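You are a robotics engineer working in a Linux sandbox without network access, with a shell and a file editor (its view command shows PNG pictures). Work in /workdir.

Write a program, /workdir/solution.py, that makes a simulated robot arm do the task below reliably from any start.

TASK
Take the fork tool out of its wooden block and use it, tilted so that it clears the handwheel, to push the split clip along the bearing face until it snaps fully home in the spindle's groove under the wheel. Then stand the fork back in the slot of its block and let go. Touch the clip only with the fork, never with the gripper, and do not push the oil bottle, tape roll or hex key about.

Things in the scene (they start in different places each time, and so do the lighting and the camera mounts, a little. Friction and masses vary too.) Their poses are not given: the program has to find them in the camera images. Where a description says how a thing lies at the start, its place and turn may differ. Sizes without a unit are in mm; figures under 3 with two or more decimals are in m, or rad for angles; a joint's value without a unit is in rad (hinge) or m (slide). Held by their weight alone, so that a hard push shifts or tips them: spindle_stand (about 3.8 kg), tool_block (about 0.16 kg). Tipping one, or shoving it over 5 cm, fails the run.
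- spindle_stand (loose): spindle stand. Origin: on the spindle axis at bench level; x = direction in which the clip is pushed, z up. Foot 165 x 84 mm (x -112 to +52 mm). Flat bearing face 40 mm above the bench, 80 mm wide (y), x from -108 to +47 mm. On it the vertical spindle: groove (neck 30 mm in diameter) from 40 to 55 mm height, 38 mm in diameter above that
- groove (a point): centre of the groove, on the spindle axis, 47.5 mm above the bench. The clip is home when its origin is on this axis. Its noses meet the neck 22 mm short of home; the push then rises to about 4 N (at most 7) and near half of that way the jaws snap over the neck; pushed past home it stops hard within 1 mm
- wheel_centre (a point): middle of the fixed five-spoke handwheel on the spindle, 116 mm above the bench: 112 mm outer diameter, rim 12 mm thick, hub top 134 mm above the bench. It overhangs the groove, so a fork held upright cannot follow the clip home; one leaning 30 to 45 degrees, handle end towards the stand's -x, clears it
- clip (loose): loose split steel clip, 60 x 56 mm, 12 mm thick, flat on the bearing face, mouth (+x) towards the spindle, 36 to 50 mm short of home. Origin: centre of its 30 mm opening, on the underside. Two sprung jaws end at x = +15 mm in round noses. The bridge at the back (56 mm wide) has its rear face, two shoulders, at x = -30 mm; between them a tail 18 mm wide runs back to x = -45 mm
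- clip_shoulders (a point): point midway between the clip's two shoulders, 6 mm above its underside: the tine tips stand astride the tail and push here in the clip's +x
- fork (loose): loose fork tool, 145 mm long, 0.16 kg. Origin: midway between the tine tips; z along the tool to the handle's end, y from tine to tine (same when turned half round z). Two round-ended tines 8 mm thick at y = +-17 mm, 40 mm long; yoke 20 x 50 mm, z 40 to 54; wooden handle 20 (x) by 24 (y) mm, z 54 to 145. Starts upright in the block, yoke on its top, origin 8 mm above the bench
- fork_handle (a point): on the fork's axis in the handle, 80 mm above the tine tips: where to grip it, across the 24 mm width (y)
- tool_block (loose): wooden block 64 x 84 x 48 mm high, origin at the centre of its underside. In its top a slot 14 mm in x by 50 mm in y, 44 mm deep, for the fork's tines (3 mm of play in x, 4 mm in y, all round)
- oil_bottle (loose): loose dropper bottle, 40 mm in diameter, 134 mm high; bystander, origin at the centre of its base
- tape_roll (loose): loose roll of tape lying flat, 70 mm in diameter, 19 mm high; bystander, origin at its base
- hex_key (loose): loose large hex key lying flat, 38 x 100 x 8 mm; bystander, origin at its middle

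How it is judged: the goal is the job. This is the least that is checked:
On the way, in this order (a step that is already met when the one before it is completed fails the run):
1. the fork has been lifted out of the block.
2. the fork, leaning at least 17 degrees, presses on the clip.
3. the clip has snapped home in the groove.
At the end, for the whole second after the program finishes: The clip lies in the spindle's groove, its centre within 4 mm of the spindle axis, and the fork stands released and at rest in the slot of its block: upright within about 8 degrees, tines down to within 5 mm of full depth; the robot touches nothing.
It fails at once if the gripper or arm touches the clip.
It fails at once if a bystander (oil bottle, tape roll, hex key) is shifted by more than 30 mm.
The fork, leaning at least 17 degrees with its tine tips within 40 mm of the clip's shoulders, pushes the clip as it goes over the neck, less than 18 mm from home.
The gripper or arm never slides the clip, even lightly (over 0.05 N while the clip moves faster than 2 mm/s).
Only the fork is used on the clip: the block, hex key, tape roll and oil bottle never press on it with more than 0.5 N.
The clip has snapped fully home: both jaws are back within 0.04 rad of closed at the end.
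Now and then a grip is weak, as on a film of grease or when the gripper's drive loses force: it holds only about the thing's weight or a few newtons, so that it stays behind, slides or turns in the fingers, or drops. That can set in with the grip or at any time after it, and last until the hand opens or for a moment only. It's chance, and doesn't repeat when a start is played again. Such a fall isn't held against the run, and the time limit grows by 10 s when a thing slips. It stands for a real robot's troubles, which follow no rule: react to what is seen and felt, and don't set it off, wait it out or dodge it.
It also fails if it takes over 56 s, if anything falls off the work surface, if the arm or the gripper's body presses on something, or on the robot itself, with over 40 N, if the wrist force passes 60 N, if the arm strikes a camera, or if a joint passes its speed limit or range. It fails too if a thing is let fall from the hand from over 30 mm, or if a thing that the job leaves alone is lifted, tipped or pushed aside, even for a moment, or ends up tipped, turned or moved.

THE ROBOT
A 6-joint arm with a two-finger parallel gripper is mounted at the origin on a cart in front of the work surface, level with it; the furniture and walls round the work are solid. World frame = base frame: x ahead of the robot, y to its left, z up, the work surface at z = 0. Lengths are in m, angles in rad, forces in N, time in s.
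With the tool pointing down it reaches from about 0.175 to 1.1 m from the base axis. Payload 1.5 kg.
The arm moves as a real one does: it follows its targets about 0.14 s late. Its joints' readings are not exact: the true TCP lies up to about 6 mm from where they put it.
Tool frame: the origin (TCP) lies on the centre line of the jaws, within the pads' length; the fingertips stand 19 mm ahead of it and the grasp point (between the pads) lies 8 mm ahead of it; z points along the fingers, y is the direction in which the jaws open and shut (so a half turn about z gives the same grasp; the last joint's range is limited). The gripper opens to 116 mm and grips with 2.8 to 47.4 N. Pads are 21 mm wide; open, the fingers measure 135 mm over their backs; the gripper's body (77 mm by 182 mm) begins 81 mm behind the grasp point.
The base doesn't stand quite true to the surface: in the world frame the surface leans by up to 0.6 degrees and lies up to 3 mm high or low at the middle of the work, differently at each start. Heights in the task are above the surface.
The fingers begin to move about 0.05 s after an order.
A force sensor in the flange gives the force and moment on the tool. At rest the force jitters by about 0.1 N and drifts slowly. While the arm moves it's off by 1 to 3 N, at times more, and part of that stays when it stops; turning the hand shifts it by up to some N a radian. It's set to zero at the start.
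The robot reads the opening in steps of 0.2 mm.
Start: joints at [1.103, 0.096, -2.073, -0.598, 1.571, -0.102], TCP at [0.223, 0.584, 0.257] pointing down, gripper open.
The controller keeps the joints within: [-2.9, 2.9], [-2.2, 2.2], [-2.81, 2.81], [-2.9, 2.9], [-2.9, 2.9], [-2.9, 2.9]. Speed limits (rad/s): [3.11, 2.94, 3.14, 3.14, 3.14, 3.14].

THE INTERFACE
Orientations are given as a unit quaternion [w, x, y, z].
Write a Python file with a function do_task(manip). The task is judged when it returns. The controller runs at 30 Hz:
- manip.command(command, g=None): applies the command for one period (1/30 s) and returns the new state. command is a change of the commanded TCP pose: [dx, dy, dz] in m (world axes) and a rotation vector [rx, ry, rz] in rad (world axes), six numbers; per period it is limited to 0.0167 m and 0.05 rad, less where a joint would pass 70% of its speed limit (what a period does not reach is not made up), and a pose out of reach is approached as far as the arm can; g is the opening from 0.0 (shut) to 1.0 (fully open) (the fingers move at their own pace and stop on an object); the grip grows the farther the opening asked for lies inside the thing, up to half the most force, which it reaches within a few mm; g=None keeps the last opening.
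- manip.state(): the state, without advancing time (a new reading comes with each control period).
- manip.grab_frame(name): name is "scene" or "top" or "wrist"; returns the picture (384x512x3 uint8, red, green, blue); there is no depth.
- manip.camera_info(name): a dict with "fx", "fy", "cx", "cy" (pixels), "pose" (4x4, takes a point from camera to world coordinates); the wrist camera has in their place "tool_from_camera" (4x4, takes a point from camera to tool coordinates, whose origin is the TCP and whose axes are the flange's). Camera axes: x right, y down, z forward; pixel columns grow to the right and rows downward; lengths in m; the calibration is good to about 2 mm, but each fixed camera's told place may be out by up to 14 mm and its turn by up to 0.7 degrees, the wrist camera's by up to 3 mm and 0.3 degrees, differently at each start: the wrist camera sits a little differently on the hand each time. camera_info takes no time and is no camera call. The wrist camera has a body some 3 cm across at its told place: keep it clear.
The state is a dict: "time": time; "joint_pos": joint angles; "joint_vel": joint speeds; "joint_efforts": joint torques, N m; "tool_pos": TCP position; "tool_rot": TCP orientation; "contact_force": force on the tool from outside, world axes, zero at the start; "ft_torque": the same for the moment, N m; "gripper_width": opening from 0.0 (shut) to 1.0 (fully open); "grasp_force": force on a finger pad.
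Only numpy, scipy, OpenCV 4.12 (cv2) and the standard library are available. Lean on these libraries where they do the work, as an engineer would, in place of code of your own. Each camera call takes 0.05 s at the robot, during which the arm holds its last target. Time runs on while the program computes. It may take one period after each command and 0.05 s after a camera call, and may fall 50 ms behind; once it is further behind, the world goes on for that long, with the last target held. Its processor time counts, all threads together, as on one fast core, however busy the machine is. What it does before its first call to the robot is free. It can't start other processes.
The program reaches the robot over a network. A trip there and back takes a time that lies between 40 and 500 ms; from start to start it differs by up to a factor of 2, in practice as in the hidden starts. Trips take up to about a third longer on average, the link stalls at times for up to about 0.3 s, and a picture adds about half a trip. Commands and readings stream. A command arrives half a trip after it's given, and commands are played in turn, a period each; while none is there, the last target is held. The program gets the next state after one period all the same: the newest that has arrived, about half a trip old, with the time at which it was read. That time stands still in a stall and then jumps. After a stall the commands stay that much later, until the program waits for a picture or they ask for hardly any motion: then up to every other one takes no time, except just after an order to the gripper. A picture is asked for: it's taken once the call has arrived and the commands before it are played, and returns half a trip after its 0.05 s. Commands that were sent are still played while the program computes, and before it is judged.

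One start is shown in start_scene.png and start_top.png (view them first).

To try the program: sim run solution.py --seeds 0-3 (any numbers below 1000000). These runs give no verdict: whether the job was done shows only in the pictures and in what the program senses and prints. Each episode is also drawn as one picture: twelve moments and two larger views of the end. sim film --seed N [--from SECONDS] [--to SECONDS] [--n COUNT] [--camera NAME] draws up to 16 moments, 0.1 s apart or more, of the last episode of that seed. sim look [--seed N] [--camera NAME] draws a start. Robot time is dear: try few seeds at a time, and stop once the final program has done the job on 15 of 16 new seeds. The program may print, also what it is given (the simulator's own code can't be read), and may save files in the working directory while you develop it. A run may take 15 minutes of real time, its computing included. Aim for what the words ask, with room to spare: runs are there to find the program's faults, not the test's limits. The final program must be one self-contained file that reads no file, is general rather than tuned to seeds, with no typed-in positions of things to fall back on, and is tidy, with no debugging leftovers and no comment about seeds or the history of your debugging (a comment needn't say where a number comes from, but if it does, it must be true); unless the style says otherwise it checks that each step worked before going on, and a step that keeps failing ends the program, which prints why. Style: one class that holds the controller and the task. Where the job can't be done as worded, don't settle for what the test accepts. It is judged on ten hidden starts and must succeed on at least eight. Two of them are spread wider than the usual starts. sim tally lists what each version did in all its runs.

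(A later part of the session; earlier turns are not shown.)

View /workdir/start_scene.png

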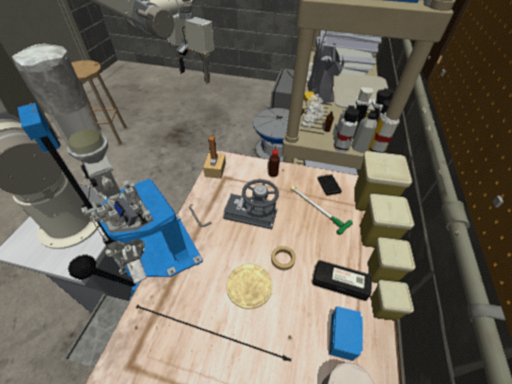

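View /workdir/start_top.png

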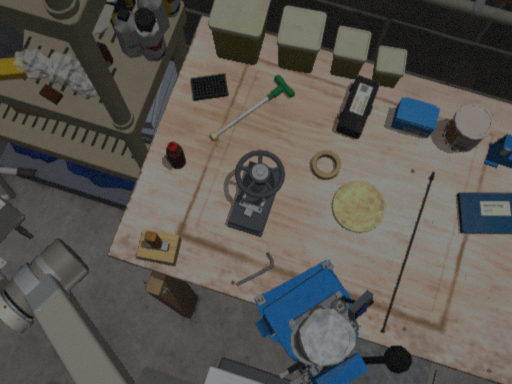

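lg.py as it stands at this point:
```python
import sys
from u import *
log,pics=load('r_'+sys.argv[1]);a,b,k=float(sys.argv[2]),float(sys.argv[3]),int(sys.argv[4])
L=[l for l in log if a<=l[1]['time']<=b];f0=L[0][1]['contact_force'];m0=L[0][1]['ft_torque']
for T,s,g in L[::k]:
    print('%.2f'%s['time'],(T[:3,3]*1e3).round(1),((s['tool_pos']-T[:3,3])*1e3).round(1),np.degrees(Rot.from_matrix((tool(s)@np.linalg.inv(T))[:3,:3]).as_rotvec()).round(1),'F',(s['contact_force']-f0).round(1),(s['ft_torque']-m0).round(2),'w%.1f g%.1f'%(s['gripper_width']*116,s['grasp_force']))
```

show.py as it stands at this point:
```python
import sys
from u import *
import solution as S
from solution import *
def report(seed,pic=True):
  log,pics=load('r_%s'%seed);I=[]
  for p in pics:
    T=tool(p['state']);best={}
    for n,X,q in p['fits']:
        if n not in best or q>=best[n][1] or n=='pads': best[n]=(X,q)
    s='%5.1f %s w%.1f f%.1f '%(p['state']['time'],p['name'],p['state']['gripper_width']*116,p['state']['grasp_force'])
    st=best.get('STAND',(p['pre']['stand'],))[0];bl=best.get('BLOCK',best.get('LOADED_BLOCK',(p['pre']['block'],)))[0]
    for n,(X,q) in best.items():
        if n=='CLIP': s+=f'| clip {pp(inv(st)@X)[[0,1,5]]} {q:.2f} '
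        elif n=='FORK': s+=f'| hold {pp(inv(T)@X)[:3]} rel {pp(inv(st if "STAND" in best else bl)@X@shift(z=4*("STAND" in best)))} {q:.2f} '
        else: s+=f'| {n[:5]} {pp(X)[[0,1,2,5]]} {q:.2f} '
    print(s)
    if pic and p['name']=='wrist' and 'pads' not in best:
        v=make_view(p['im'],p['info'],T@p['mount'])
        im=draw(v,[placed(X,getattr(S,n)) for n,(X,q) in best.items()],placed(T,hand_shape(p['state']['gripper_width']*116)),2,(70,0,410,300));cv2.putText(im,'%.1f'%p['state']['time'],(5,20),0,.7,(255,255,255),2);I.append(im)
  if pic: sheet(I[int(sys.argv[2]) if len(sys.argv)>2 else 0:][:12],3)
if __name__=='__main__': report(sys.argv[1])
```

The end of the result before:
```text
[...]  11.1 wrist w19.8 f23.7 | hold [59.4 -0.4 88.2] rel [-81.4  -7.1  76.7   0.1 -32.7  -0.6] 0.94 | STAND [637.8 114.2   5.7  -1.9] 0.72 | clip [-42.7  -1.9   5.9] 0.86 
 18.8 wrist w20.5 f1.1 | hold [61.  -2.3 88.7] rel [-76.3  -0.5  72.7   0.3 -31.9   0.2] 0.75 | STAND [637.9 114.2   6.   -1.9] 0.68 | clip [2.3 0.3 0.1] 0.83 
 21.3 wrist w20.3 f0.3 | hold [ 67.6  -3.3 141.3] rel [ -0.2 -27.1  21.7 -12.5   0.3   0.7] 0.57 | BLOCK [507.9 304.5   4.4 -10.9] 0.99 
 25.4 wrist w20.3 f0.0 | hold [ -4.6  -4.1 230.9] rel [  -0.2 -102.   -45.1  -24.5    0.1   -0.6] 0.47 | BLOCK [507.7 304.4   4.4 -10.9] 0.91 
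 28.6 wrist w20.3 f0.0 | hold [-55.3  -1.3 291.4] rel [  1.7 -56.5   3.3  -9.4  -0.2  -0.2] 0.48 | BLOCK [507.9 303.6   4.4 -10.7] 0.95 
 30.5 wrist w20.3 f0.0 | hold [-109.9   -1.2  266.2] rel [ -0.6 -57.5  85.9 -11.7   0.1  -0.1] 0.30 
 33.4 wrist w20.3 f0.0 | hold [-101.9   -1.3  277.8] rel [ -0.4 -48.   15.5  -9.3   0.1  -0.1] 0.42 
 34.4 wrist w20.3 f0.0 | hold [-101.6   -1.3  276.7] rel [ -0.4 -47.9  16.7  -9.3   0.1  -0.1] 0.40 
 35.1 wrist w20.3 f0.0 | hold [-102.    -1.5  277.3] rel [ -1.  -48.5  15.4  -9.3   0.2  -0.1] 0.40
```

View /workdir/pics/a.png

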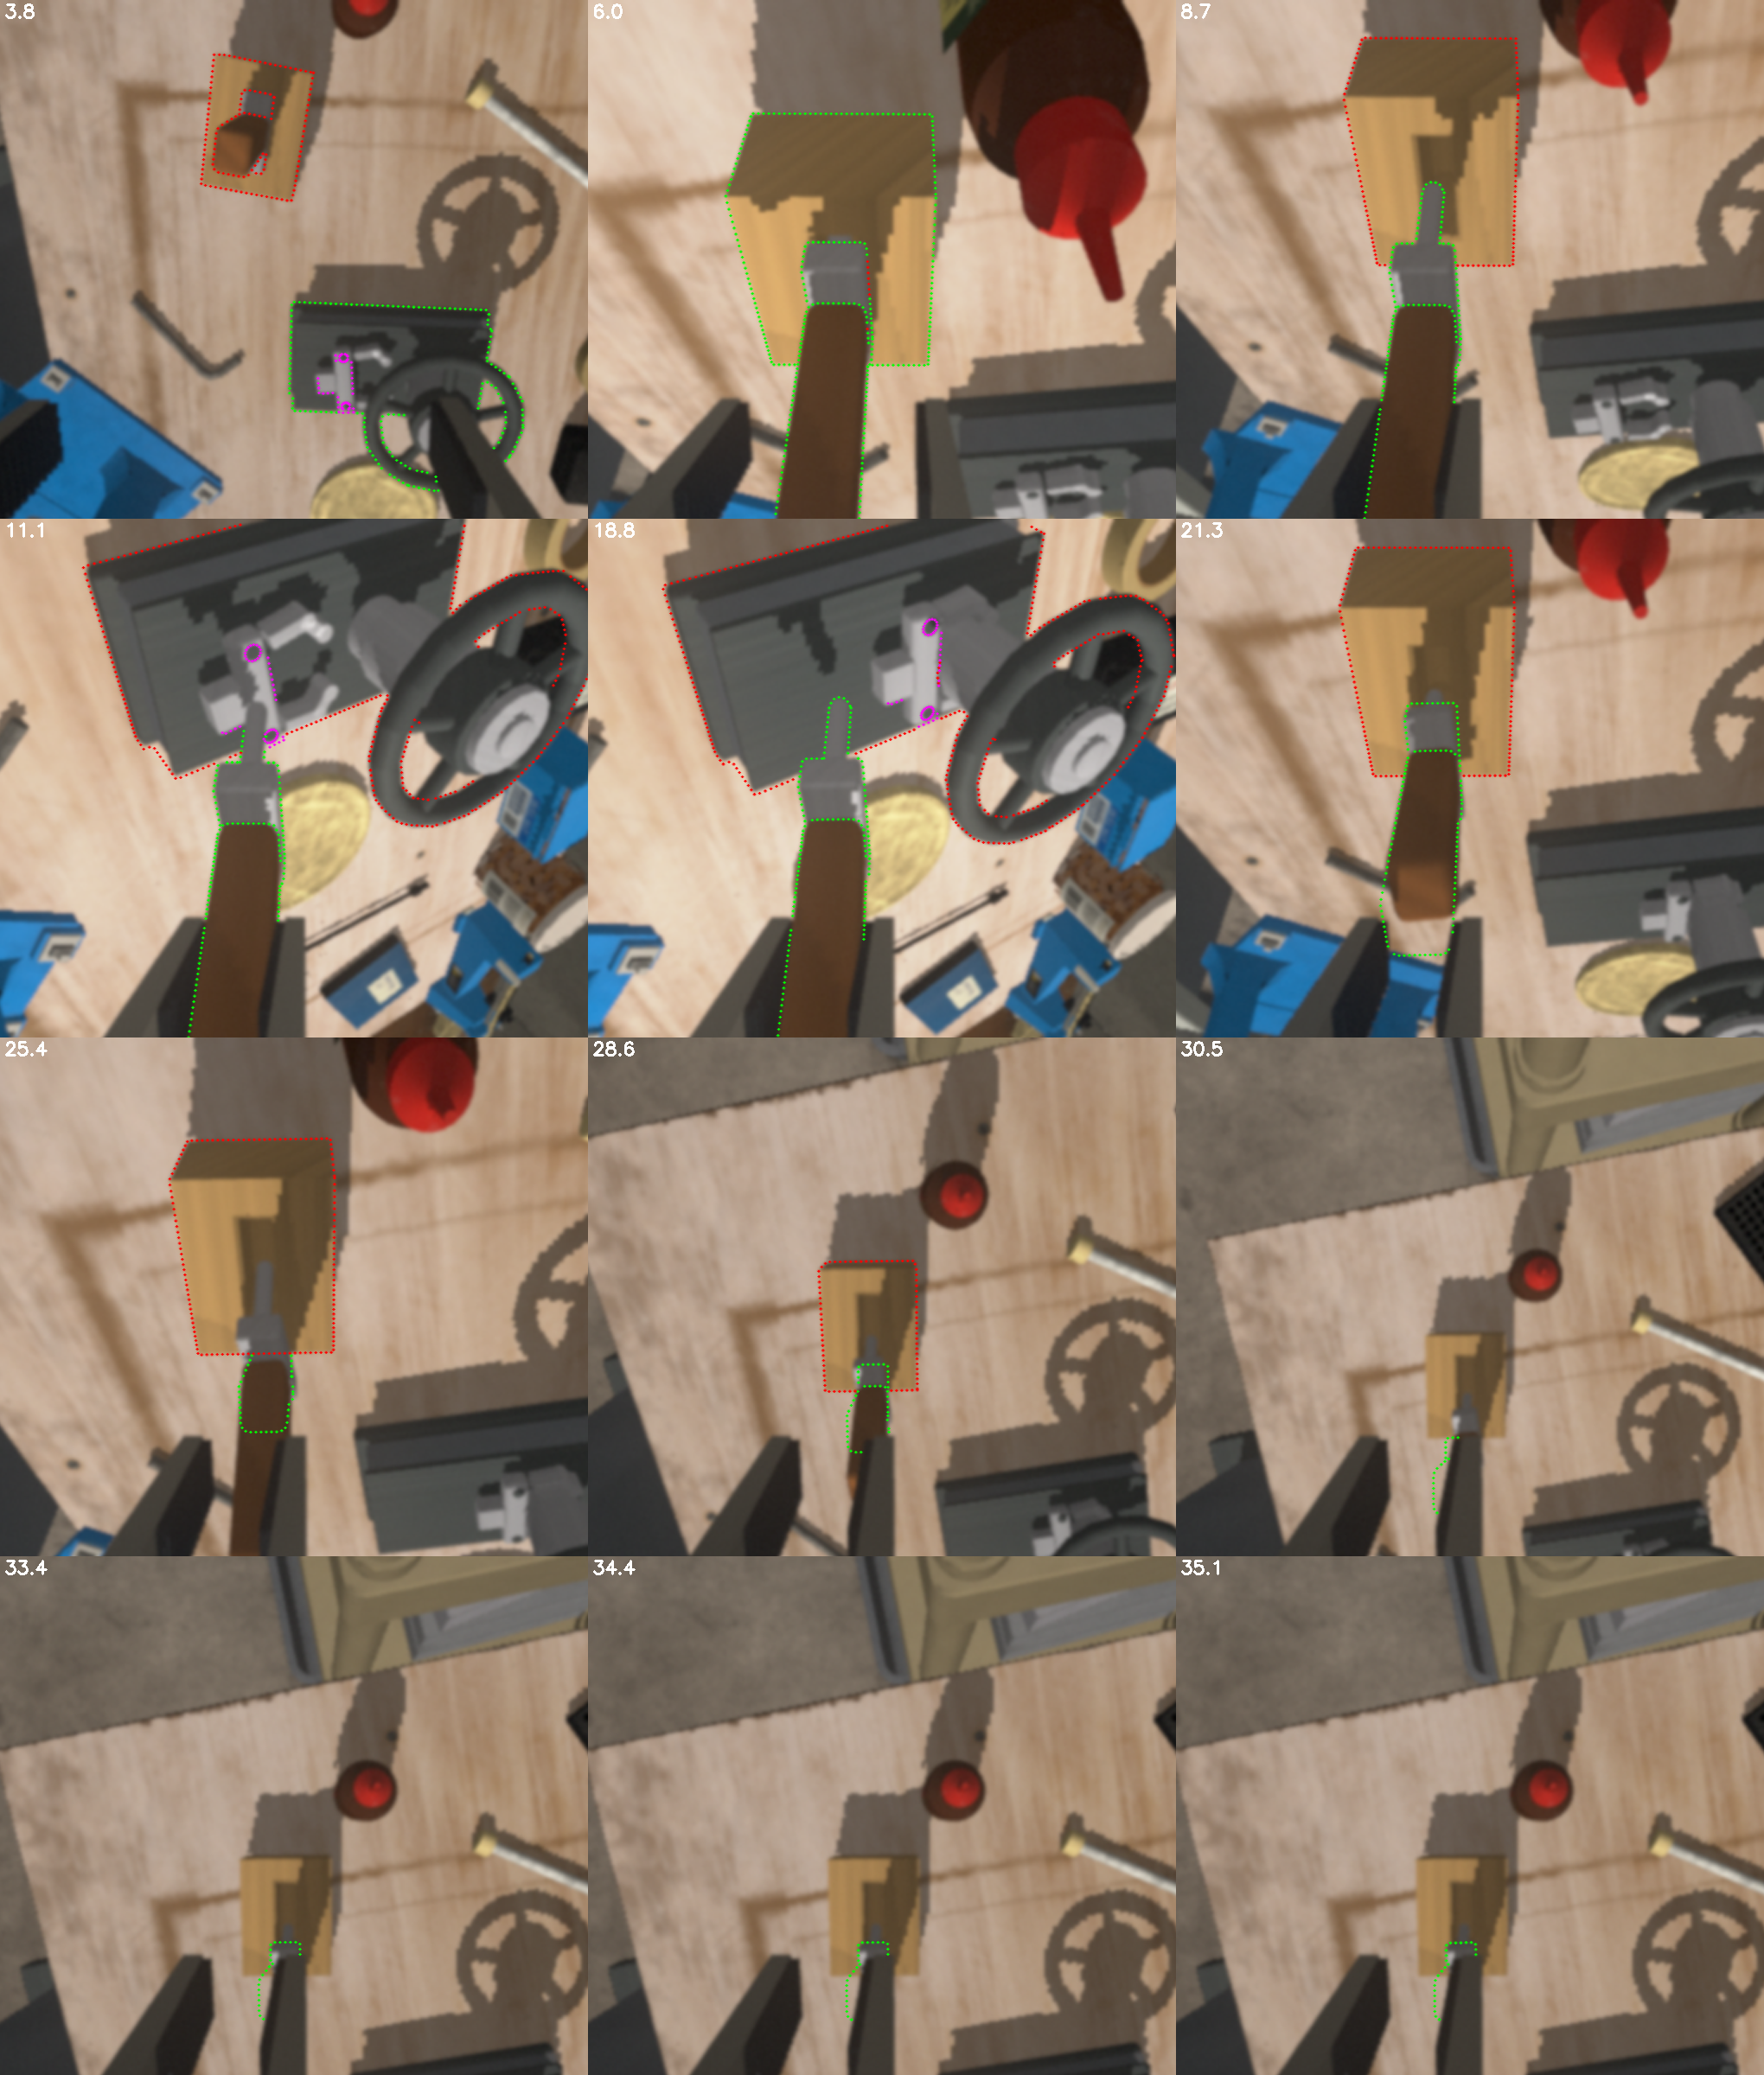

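```bash
cd /workdir; python3 lg.py 24 22.4 26.2 3;python3 lg.py 24 30.1 33.4 3; echo; python3 lg.py 24 4.8 8.6 4; python3 show.py 24 >/dev/null
```

View /workdir/pics/film_37_24.png

```text
22.50 [515.8 389.7 185. ] [-0.3  0.3 -0.4] [-0.   0.1  0. ] F [0. 0. 0.] [0. 0. 0.] w19.8 g23.7
22.60 [515.9 389.8 182.2] [-0.3  0.2  2.4] [0.  0.  0.1] F [-0.   0.4 -0.1] [0.   0.   0.02] w19.8 g23.7
22.69 [516.  389.9 176.2] [-0.5  0.   8.5] [ 0.2 -0.1  0.2] F [0.1 0.1 0.2] [-0.01 -0.01  0.02] w19.8 g23.7
22.79 [516.1 390.  171.9] [-0.7 -0.2 11.1] [ 0.2 -0.   0.3] F [0.5 0.1 0.7] [-0.03 -0.05  0.01] w19.8 g23.7
22.89 [516.1 390.  171.6] [-0.7 -0.3  6.4] [0.1 0.1 0.2] F [-0.1 -2.9  1.4] [-0.08 -0.08 -0.18] w19.8 g23.7
23.00 [516.1 390.  171.6] [-0.3 -0.3  1.2] [-0.1  0.1  0.1] F [-0.2 -2.7  1.5] [-0.06 -0.11 -0.22] w19.8 g23.7
23.09 [516.1 390.  171.6] [-0.2 -0.4 -0.3] [-0.1  0.2  0. ] F [ 0.5 -2.9 -0.9] [-0.09  0.07 -0.23] w19.8 g23.7
23.20 [516.1 390.  171.6] [-0.2 -0.2 -0.5] [-0.1  0.1 -0. ] F [-0.8 -3.3 -0.8] [-0.1   0.12 -0.28] w19.8 g23.7
23.30 [516.1 390.  171.3] [-0.1 -0.1 -0.2] [-0.1  0.1 -0. ] F [-0.7 -3.5 -0.8] [-0.12  0.12 -0.29] w19.8 g23.7
23.40 [516.1 390.  170.2] [-0.  -0.1  0.9] [-0.   0.1 -0. ] F [-0.9 -3.9 -1. ] [-0.12  0.13 -0.33] w19.8 g23.7
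23.50 [516.2 390.  168.2] [ 0. -0.  3.] [-0.   0.1 -0. ] F [-1.2 -4.6 -1.3] [-0.14  0.16 -0.37] w19.8 g23.7
23.60 [516.2 390.  165.4] [0.4 0.2 5.7] [ 0.  -0.  -0.1] F [-3.2 -6.7  1. ] [-0.23  0.03 -0.59] w19.8 g23.7
23.69 [516.2 390.1 161.8] [1.  0.7 8.4] [ 0.1 -0.2 -0.1] F [ -2.2 -11.3   3.7] [-0.35 -0.22 -0.97] w19.8 g23.7
23.80 [516.2 390.1 160.5] [2.  1.2 7.8] [ 0.2 -0.3 -0.2] F [ -1.2 -11.4   3.3] [-0.35 -0.25 -0.99] w19.8 g23.7
23.88 [516.2 390.1 160.5] [2.9 1.5 5.8] [ 0.3 -0.4 -0.2] F [  0.2 -12.3   3.5] [-0.34 -0.31 -1.05] w19.8 g23.7
24.00 [516.2 390.1 160.5] [3.4 1.5 3.8] [ 0.3 -0.4 -0.2] F [ 3.  -9.5 -0.1] [-0.26 -0.1  -0.81] w19.8 g23.7
24.08 [516.2 390.1 160.5] [3.1 1.4 3.1] [ 0.2 -0.3 -0.2] F [ 2.5 -9.3 -1.5] [-0.26  0.04 -0.79] w19.8 g23.7
24.18 [516.2 390.1 160.5] [2.8 1.2 2.6] [ 0.2 -0.3 -0.2] F [ 0.5 -7.7 -2.4] [-0.22  0.19 -0.66] w19.8 g23.7
24.30 [516.2 390.1 160.5] [2.6 1.  2.3] [ 0.2 -0.3 -0.2] F [-0.9 -7.3 -2.2] [-0.21  0.24 -0.63] w19.8 g23.7
24.38 [516.2 390.1 160.5] [2.5 0.9 2.2] [ 0.2 -0.2 -0.2] F [-1.3 -7.4 -2.4] [-0.22  0.24 -0.65] w19.8 g23.7
24.49 [516.2 390.1 160.5] [2.4 0.9 2.2] [ 0.2 -0.2 -0.2] F [-1.7 -7.9 -1.9] [-0.24  0.24 -0.69] w19.8 g23.7
24.59 [516.2 390.1 160.5] [2.4 0.9 2.2] [ 0.2 -0.2 -0.2] F [-1.8 -8.1 -2.1] [-0.23  0.25 -0.69] w19.8 g23.7
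24.70 [516.2 390.1 160.5] [2.4 0.9 2.2] [ 0.2 -0.2 -0.2] F [-1.5 -8.  -2.2] [-0.23  0.25 -0.68] w19.8 g23.7
25.00 [516.2 390.1 160.8] [2.4 0.9 1.9] [ 0.2 -0.2 -0.2] F [-1.7 -7.8 -2.1] [-0.22  0.25 -0.69] w19.8 g23.7
25.10 [516.2 390.1 164.7] [ 2.5  0.9 -2. ] [ 0.2 -0.3 -0.2] F [-1.6 -7.9 -2.4] [-0.23  0.24 -0.69] w19.8 g23.7
25.20 [516.1 390.  171.8] [ 2.6  1.  -9.1] [ 0.2 -0.3 -0.2] F [-1.4 -7.9 -2.5] [-0.25  0.24 -0.69] w19.8 g23.7
25.30 [516.  389.9 179.4] [  2.4   0.8 -16.4] [ 0.2 -0.2 -0.2] F [ 1.3 -2.8 -1. ] [-0.04 -0.   -0.2 ] w19.8 g23.7
25.39 [515.9 389.9 184.6] [  0.8  -0.5 -18.6] [ 0.   0.  -0.1] F [ 1.   0.9 -1.9] [ 0.07 -0.02  0.12] w19.8 g23.7
25.50 [515.9 389.9 185.7] [  0.1  -1.1 -10.9] [-0.   0.1 -0.1] F [ 0.4 -0.   0.3] [ 0.02 -0.03  0.1 ] w19.8 g23.7
25.60 [515.9 389.9 185.7] [ 1.  -0.4 -3.2] [ 0.1 -0.1 -0.1] F [ 0.6 -1.4 -0.1] [-0.05  0.03 -0.06] w19.8 g23.7
25.70 [515.9 389.9 185.7] [ 1.  -0.4 -0.5] [ 0.1 -0.1 -0.1] F [ 0.8 -0.5  0.6] [-0.02 -0.07 -0.04] w19.8 g23.7
25.80 [515.9 389.9 185.7] [ 0.7 -0.6 -0.4] [ 0.1 -0.  -0.1] F [ 0.7  0.4 -0. ] [ 0.01 -0.03  0.06] w19.8 g23.7
26.10 [515.9 389.9 185.3] [ 0.2 -0.6 -0.2] [ 0.   0.  -0.1] F [ 0.8 -1.5  0.8] [-0.03 -0.05 -0.11] w19.8 g23.7
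26.20 [515.9 390.1 181. ] [-0.  -0.7  4.1] [-0.   0.1 -0.1] F [ 1.2 -3.2  0.5] [-0.09 -0.04 -0.22] w19.8 g23.7
30.19 [516.  390.3 186.2] [-0.3  0.   0.1] [-0.  -0.1 -0. ] F [0. 0. 0.] [0. 0. 0.] w19.8 g23.7
30.29 [516.  390.4 183.3] [-0.4 -0.1  3. ] [-0.  -0.1  0. ] F [-0.   0.1 -0.2] [ 0.01 -0.01  0.  ] w19.8 g23.7
30.38 [516.2 390.7 177.1] [-0.5 -0.3  9.2] [ 0.  -0.1  0. ] F [ 0.4  0.2 -0.5] [ 0.02 -0.01  0.02] w19.8 g23.7
30.48 [516.2 390.9 172.7] [-0.6 -0.5 13.6] [ 0.1 -0.1  0.1] F [-0.2 -0.2  0.4] [-0.03 -0.   -0.02] w19.8 g23.7
30.57 [516.3 390.9 172.4] [-0.3 -0.3 12.4] [ 0.1 -0.2  0. ] F [-2.3 -5.9  1.5] [-0.19 -0.03 -0.52] w19.8 g23.7
30.69 [516.3 390.9 172.4] [0.9 0.5 8.7] [ 0.1 -0.3 -0.1] F [  3.2 -12.4   3.1] [-0.35 -0.31 -1.09] w19.8 g23.7
30.78 [516.3 390.9 172.4] [0.8 0.5 7.1] [ 0.1 -0.2 -0.1] F [ 3.5 -9.  -4.1] [-0.24  0.3  -0.76] w19.8 g23.7
30.89 [516.3 390.9 172.4] [0.4 0.3 6. ] [ 0.  -0.1 -0.1] F [-0.8 -7.7 -8.1] [-0.2   0.77 -0.66] w19.8 g23.7
30.98 [516.3 390.9 172.4] [0.4 0.3 5.7] [-0.  -0.1 -0.1] F [-2.6 -7.6 -8. ] [-0.2   0.8  -0.65] w19.8 g23.7
31.09 [516.3 390.9 172.4] [0.4 0.3 5.7] [-0.  -0.1 -0.1] F [-2.2 -7.3 -8.2] [-0.21  0.8  -0.62] w19.8 g23.7
31.19 [516.3 390.9 172.4] [0.4 0.3 5.7] [-0.  -0.1 -0.1] F [-2.5 -7.3 -7.7] [-0.21  0.81 -0.64] w19.8 g23.7
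31.29 [516.3 390.9 172.4] [0.4 0.3 5.7] [-0.  -0.1 -0.1] F [-2.2 -7.3 -7.9] [-0.2   0.8  -0.63] w19.8 g23.7
31.38 [516.3 390.9 172.4] [0.4 0.3 5.7] [-0.  -0.1 -0.1] F [-2.2 -7.4 -7.7] [-0.2   0.8  -0.64] w19.8 g23.7
31.49 [516.3 390.9 172.4] [0.4 0.3 5.7] [-0.  -0.1 -0.1] F [-2.2 -7.5 -7.9] [-0.22  0.79 -0.63] w19.8 g23.7
31.59 [516.3 390.9 172.4] [0.4 0.3 5.7] [-0.  -0.1 -0.1] F [-2.1 -7.3 -8. ] [-0.21  0.78 -0.64] w19.8 g23.7
31.68 [516.3 390.9 172.3] [0.4 0.3 5.8] [-0.  -0.1 -0.1] F [-2.3 -7.4 -8. ] [-0.21  0.78 -0.62] w19.8 g23.7
31.79 [516.3 390.9 171.5] [0.4 0.3 6.6] [-0.  -0.1 -0.1] F [-2.2 -7.4 -7.7] [-0.21  0.79 -0.64] w19.8 g23.7
31.88 [516.3 390.9 169.8] [0.4 0.3 8.3] [-0.  -0.1 -0.1] F [-2.4 -7.5 -7.9] [-0.19  0.78 -0.62] w19.8 g23.7
31.99 [516.3 390.9 167.2] [ 0.4  0.3 10.7] [-0.  -0.1 -0.1] F [-5.7 -9.9 -0.3] [-0.29  0.23 -0.85] w19.8 g23.7
32.08 [516.3 390.9 167.2] [ 0.8  0.5 10.2] [ 0.  -0.2 -0.1] F [ -6.3 -14.    2.1] [-0.44  0.05 -1.24] w19.8 g23.7
32.19 [516.3 390.9 167.2] [1.5 1.  9. ] [ 0.1 -0.4 -0.2] F [ -1.7 -16.2   3.3] [-0.49 -0.22 -1.45] w19.8 g23.7
32.29 [516.3 390.9 167.2] [1.8 1.2 8.4] [ 0.1 -0.4 -0.2] F [  4.3 -15.2   0.9] [-0.44 -0.15 -1.37] w19.8 g23.7
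32.39 [516.3 390.9 167.2] [1.8 1.2 8. ] [ 0.1 -0.4 -0.2] F [  6.6 -13.7  -0.8] [-0.41 -0.08 -1.24] w19.8 g23.7
32.49 [516.3 390.9 167.2] [1.7 1.2 7.8] [ 0.1 -0.4 -0.2] F [  5.8 -13.4  -2.2] [-0.38  0.07 -1.2 ] w19.8 g23.7
32.58 [516.3 390.9 167.2] [1.7 1.1 7.6] [ 0.1 -0.4 -0.2] F [  5.5 -13.5  -2.7] [-0.38  0.12 -1.17] w19.8 g23.7
32.69 [516.3 390.9 167.2] [1.7 1.1 7.5] [ 0.1 -0.3 -0.2] F [  5.2 -13.4  -3.6] [-0.38  0.21 -1.16] w19.8 g23.7
32.78 [516.3 390.9 167.2] [1.6 1.1 7.4] [ 0.1 -0.3 -0.2] F [  5.2 -13.2  -4. ] [-0.39  0.25 -1.16] w19.8 g23.7
32.89 [516.3 390.9 167.2] [1.6 1.1 7.3] [ 0.1 -0.3 -0.2] F [  5.2 -13.3  -4.8] [-0.37  0.26 -1.17] w19.8 g23.7
32.99 [516.3 390.9 167.2] [1.6 1.1 7.3] [ 0.1 -0.3 -0.2] F [  5.5 -12.7  -4.7] [-0.37  0.28 -1.13] w19.8 g23.7
33.29 [516.3 390.9 168.5] [1.5 1.  5.9] [ 0.1 -0.3 -0.2] F [  1.3 -12.   -1.5] [-0.35  0.13 -1.05] w19.8 g23.7
33.38 [516.2 390.8 174.2] [1.6 1.2 0.1] [ 0.1 -0.3 -0.2] F [  1.3 -12.4  -1.6] [-0.37  0.14 -1.08] w19.8 g23.7

4.80 [517.6 386.4 249.4] [  4.  -14.4  50.6] [ 7.7 -1.4 -5. ] F [0. 0. 0.] [0. 0. 0.] w52.0 g0.0
4.94 [517.2 387.6 216.7] [-0.9 -6.6 46.4] [ 6.8 -1.3 -4.6] F [ 0.2  0.1 -0.7] [ 0.11  0.03 -0.01] w52.0 g0.0
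5.06 [517.2 387.7 186.3] [-2.8 -2.2 47.4] [ 5.1 -0.9 -3.4] F [ 0.4 -0.2 -0.8] [0.17 0.02 0.01] w52.0 g0.0
5.21 [517.2 387.8 160.8] [-4.3 -1.4 37.7] [ 2.7 -0.1 -2. ] F [-0.1 -0.2 -1.2] [ 0.19  0.05 -0.02] w52.0 g0.0
5.33 [517.2 387.8 141.8] [-2.3  0.2 34.1] [ 1.9 -0.2 -1.4] F [ 0.4  0.3 -1.4] [ 0.2   0.03 -0.01] w52.0 g0.0
5.47 [517.2 387.8 129.3] [-1.1  0.7 21.7] [ 1.1 -0.1 -0.8] F [ 0.   0.7 -1.3] [ 0.23  0.03 -0.01] w52.0 g0.0
5.61 [517.2 387.8 124.8] [-1.   0.1 10.3] [ 0.4  0.  -0.4] F [ 0.1 -0.  -1.8] [0.22 0.04 0.  ] w52.0 g0.0
5.72 [517.2 387.8 124.8] [-0.7 -0.   2.9] [ 0.1  0.1 -0.1] F [-0.1 -0.6 -1. ] [ 0.23  0.04 -0.01] w52.0 g0.0
5.88 [517.2 387.8 124.8] [-0.3  0.1  0.2] [ 0.  0. -0.] F [-0.2 -0.2 -0.8] [ 0.22  0.05 -0.  ] w52.0 g0.0
6.21 [517.2 387.8 124.8] [-0.1  0.2  0.3] [ 0. -0.  0.] F [-0.2 -0.4 -1. ] [0.22 0.04 0.  ] w52.0 g0.0
6.34 [517.2 387.8 124.8] [-0.1  0.2  0.3] [ 0. -0.  0.] F [-0.3 -0.5 -0.9] [ 0.22  0.04 -0.  ] w39.8 g0.0
6.47 [517.2 387.8 124.8] [-0.2  0.2 -0.1] [-0.  0.  0.] F [-0.2 -0.3 -0.8] [ 0.23  0.04 -0.02] w22.7 g0.0
6.60 [517.2 387.8 124.8] [-0.2  0.1 -0.3] [-0.  0.  0.] F [-0.6 -0.3  2. ] [-0.13  0.18 -0.08] w19.8 g23.7
6.74 [517.2 387.8 124.9] [-0.2  0.1 -0.3] [-0.  0.  0.] F [-0.7 -0.3  2.3] [-0.14  0.18 -0.09] w19.8 g23.7
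6.87 [517.2 387.8 126.6] [-0.2  0.1 -2.1] [-0.  0.  0.] F [-0.8 -0.5  2.2] [-0.13  0.18 -0.09] w19.8 g23.7
7.01 [517.2 387.8 130.6] [-0.2  0.1 -6. ] [-0.  0.  0.] F [-1.  -0.4  2. ] [-0.14  0.18 -0.09] w19.8 g23.7
7.14 [517.2 387.8 136.4] [ -0.3   0.1 -11.8] [-0.  0.  0.] F [ 0.5  0.1 -1.8] [ 0.37 -0.08  0.05] w19.8 g23.7
7.28 [517.2 387.8 143.6] [ -2.   -1.3 -15.9] [-0.3  0.3  0. ] F [-0.2 -0.4 -3. ] [ 0.45  0.03 -0.01] w19.8 g23.7
7.39 [517.2 387.8 151.7] [ -2.9  -2.1 -17.8] [-0.3  0.3  0. ] F [ 0.4 -0.7 -3.2] [ 0.43 -0.11  0.06] w19.8 g23.7
7.53 [517.2 387.8 160. ] [ -2.3  -1.6 -16.3] [-0.2  0.2  0. ] F [ 0.5 -0.5 -2.5] [ 0.42  0.02 -0.01] w19.8 g23.7
7.65 [517.2 387.8 168. ] [ -0.9  -0.5 -15.3] [-0.1  0.1  0. ] F [-0.2 -0.3 -2.6] [ 0.41  0.03 -0.01] w19.8 g23.7
7.81 [517.2 387.8 174.9] [ -0.4  -0.  -11.8] [-0.  0.  0.] F [-0.6 -0.  -3. ] [ 0.41  0.02 -0.01] w19.8 g23.7
7.94 [517.2 387.8 180.3] [-0.3  0.  -9.6] [-0.  0.  0.] F [-0.  -0.1 -2.2] [ 0.42  0.03 -0.  ] w19.8 g23.7
8.07 [517.2 387.8 183.7] [-0.3  0.1 -6.7] [-0.  0.  0.] F [ 0.5 -0.1 -2.4] [ 0.42  0.03 -0.01] w19.8 g23.7
8.18 [517.2 387.8 184.8] [-0.2  0.2 -4. ] [-0.  0.  0.] F [ 0.1 -0.4 -2.8] [ 0.41  0.03 -0.01] w19.8 g23.7
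8.34 [517.2 387.8 184.8] [-0.2  0.2 -0.9] [-0.  0.  0.] F [-0.  -0.3 -2.9] [ 0.41  0.03 -0.01] w19.8 g23.7
```

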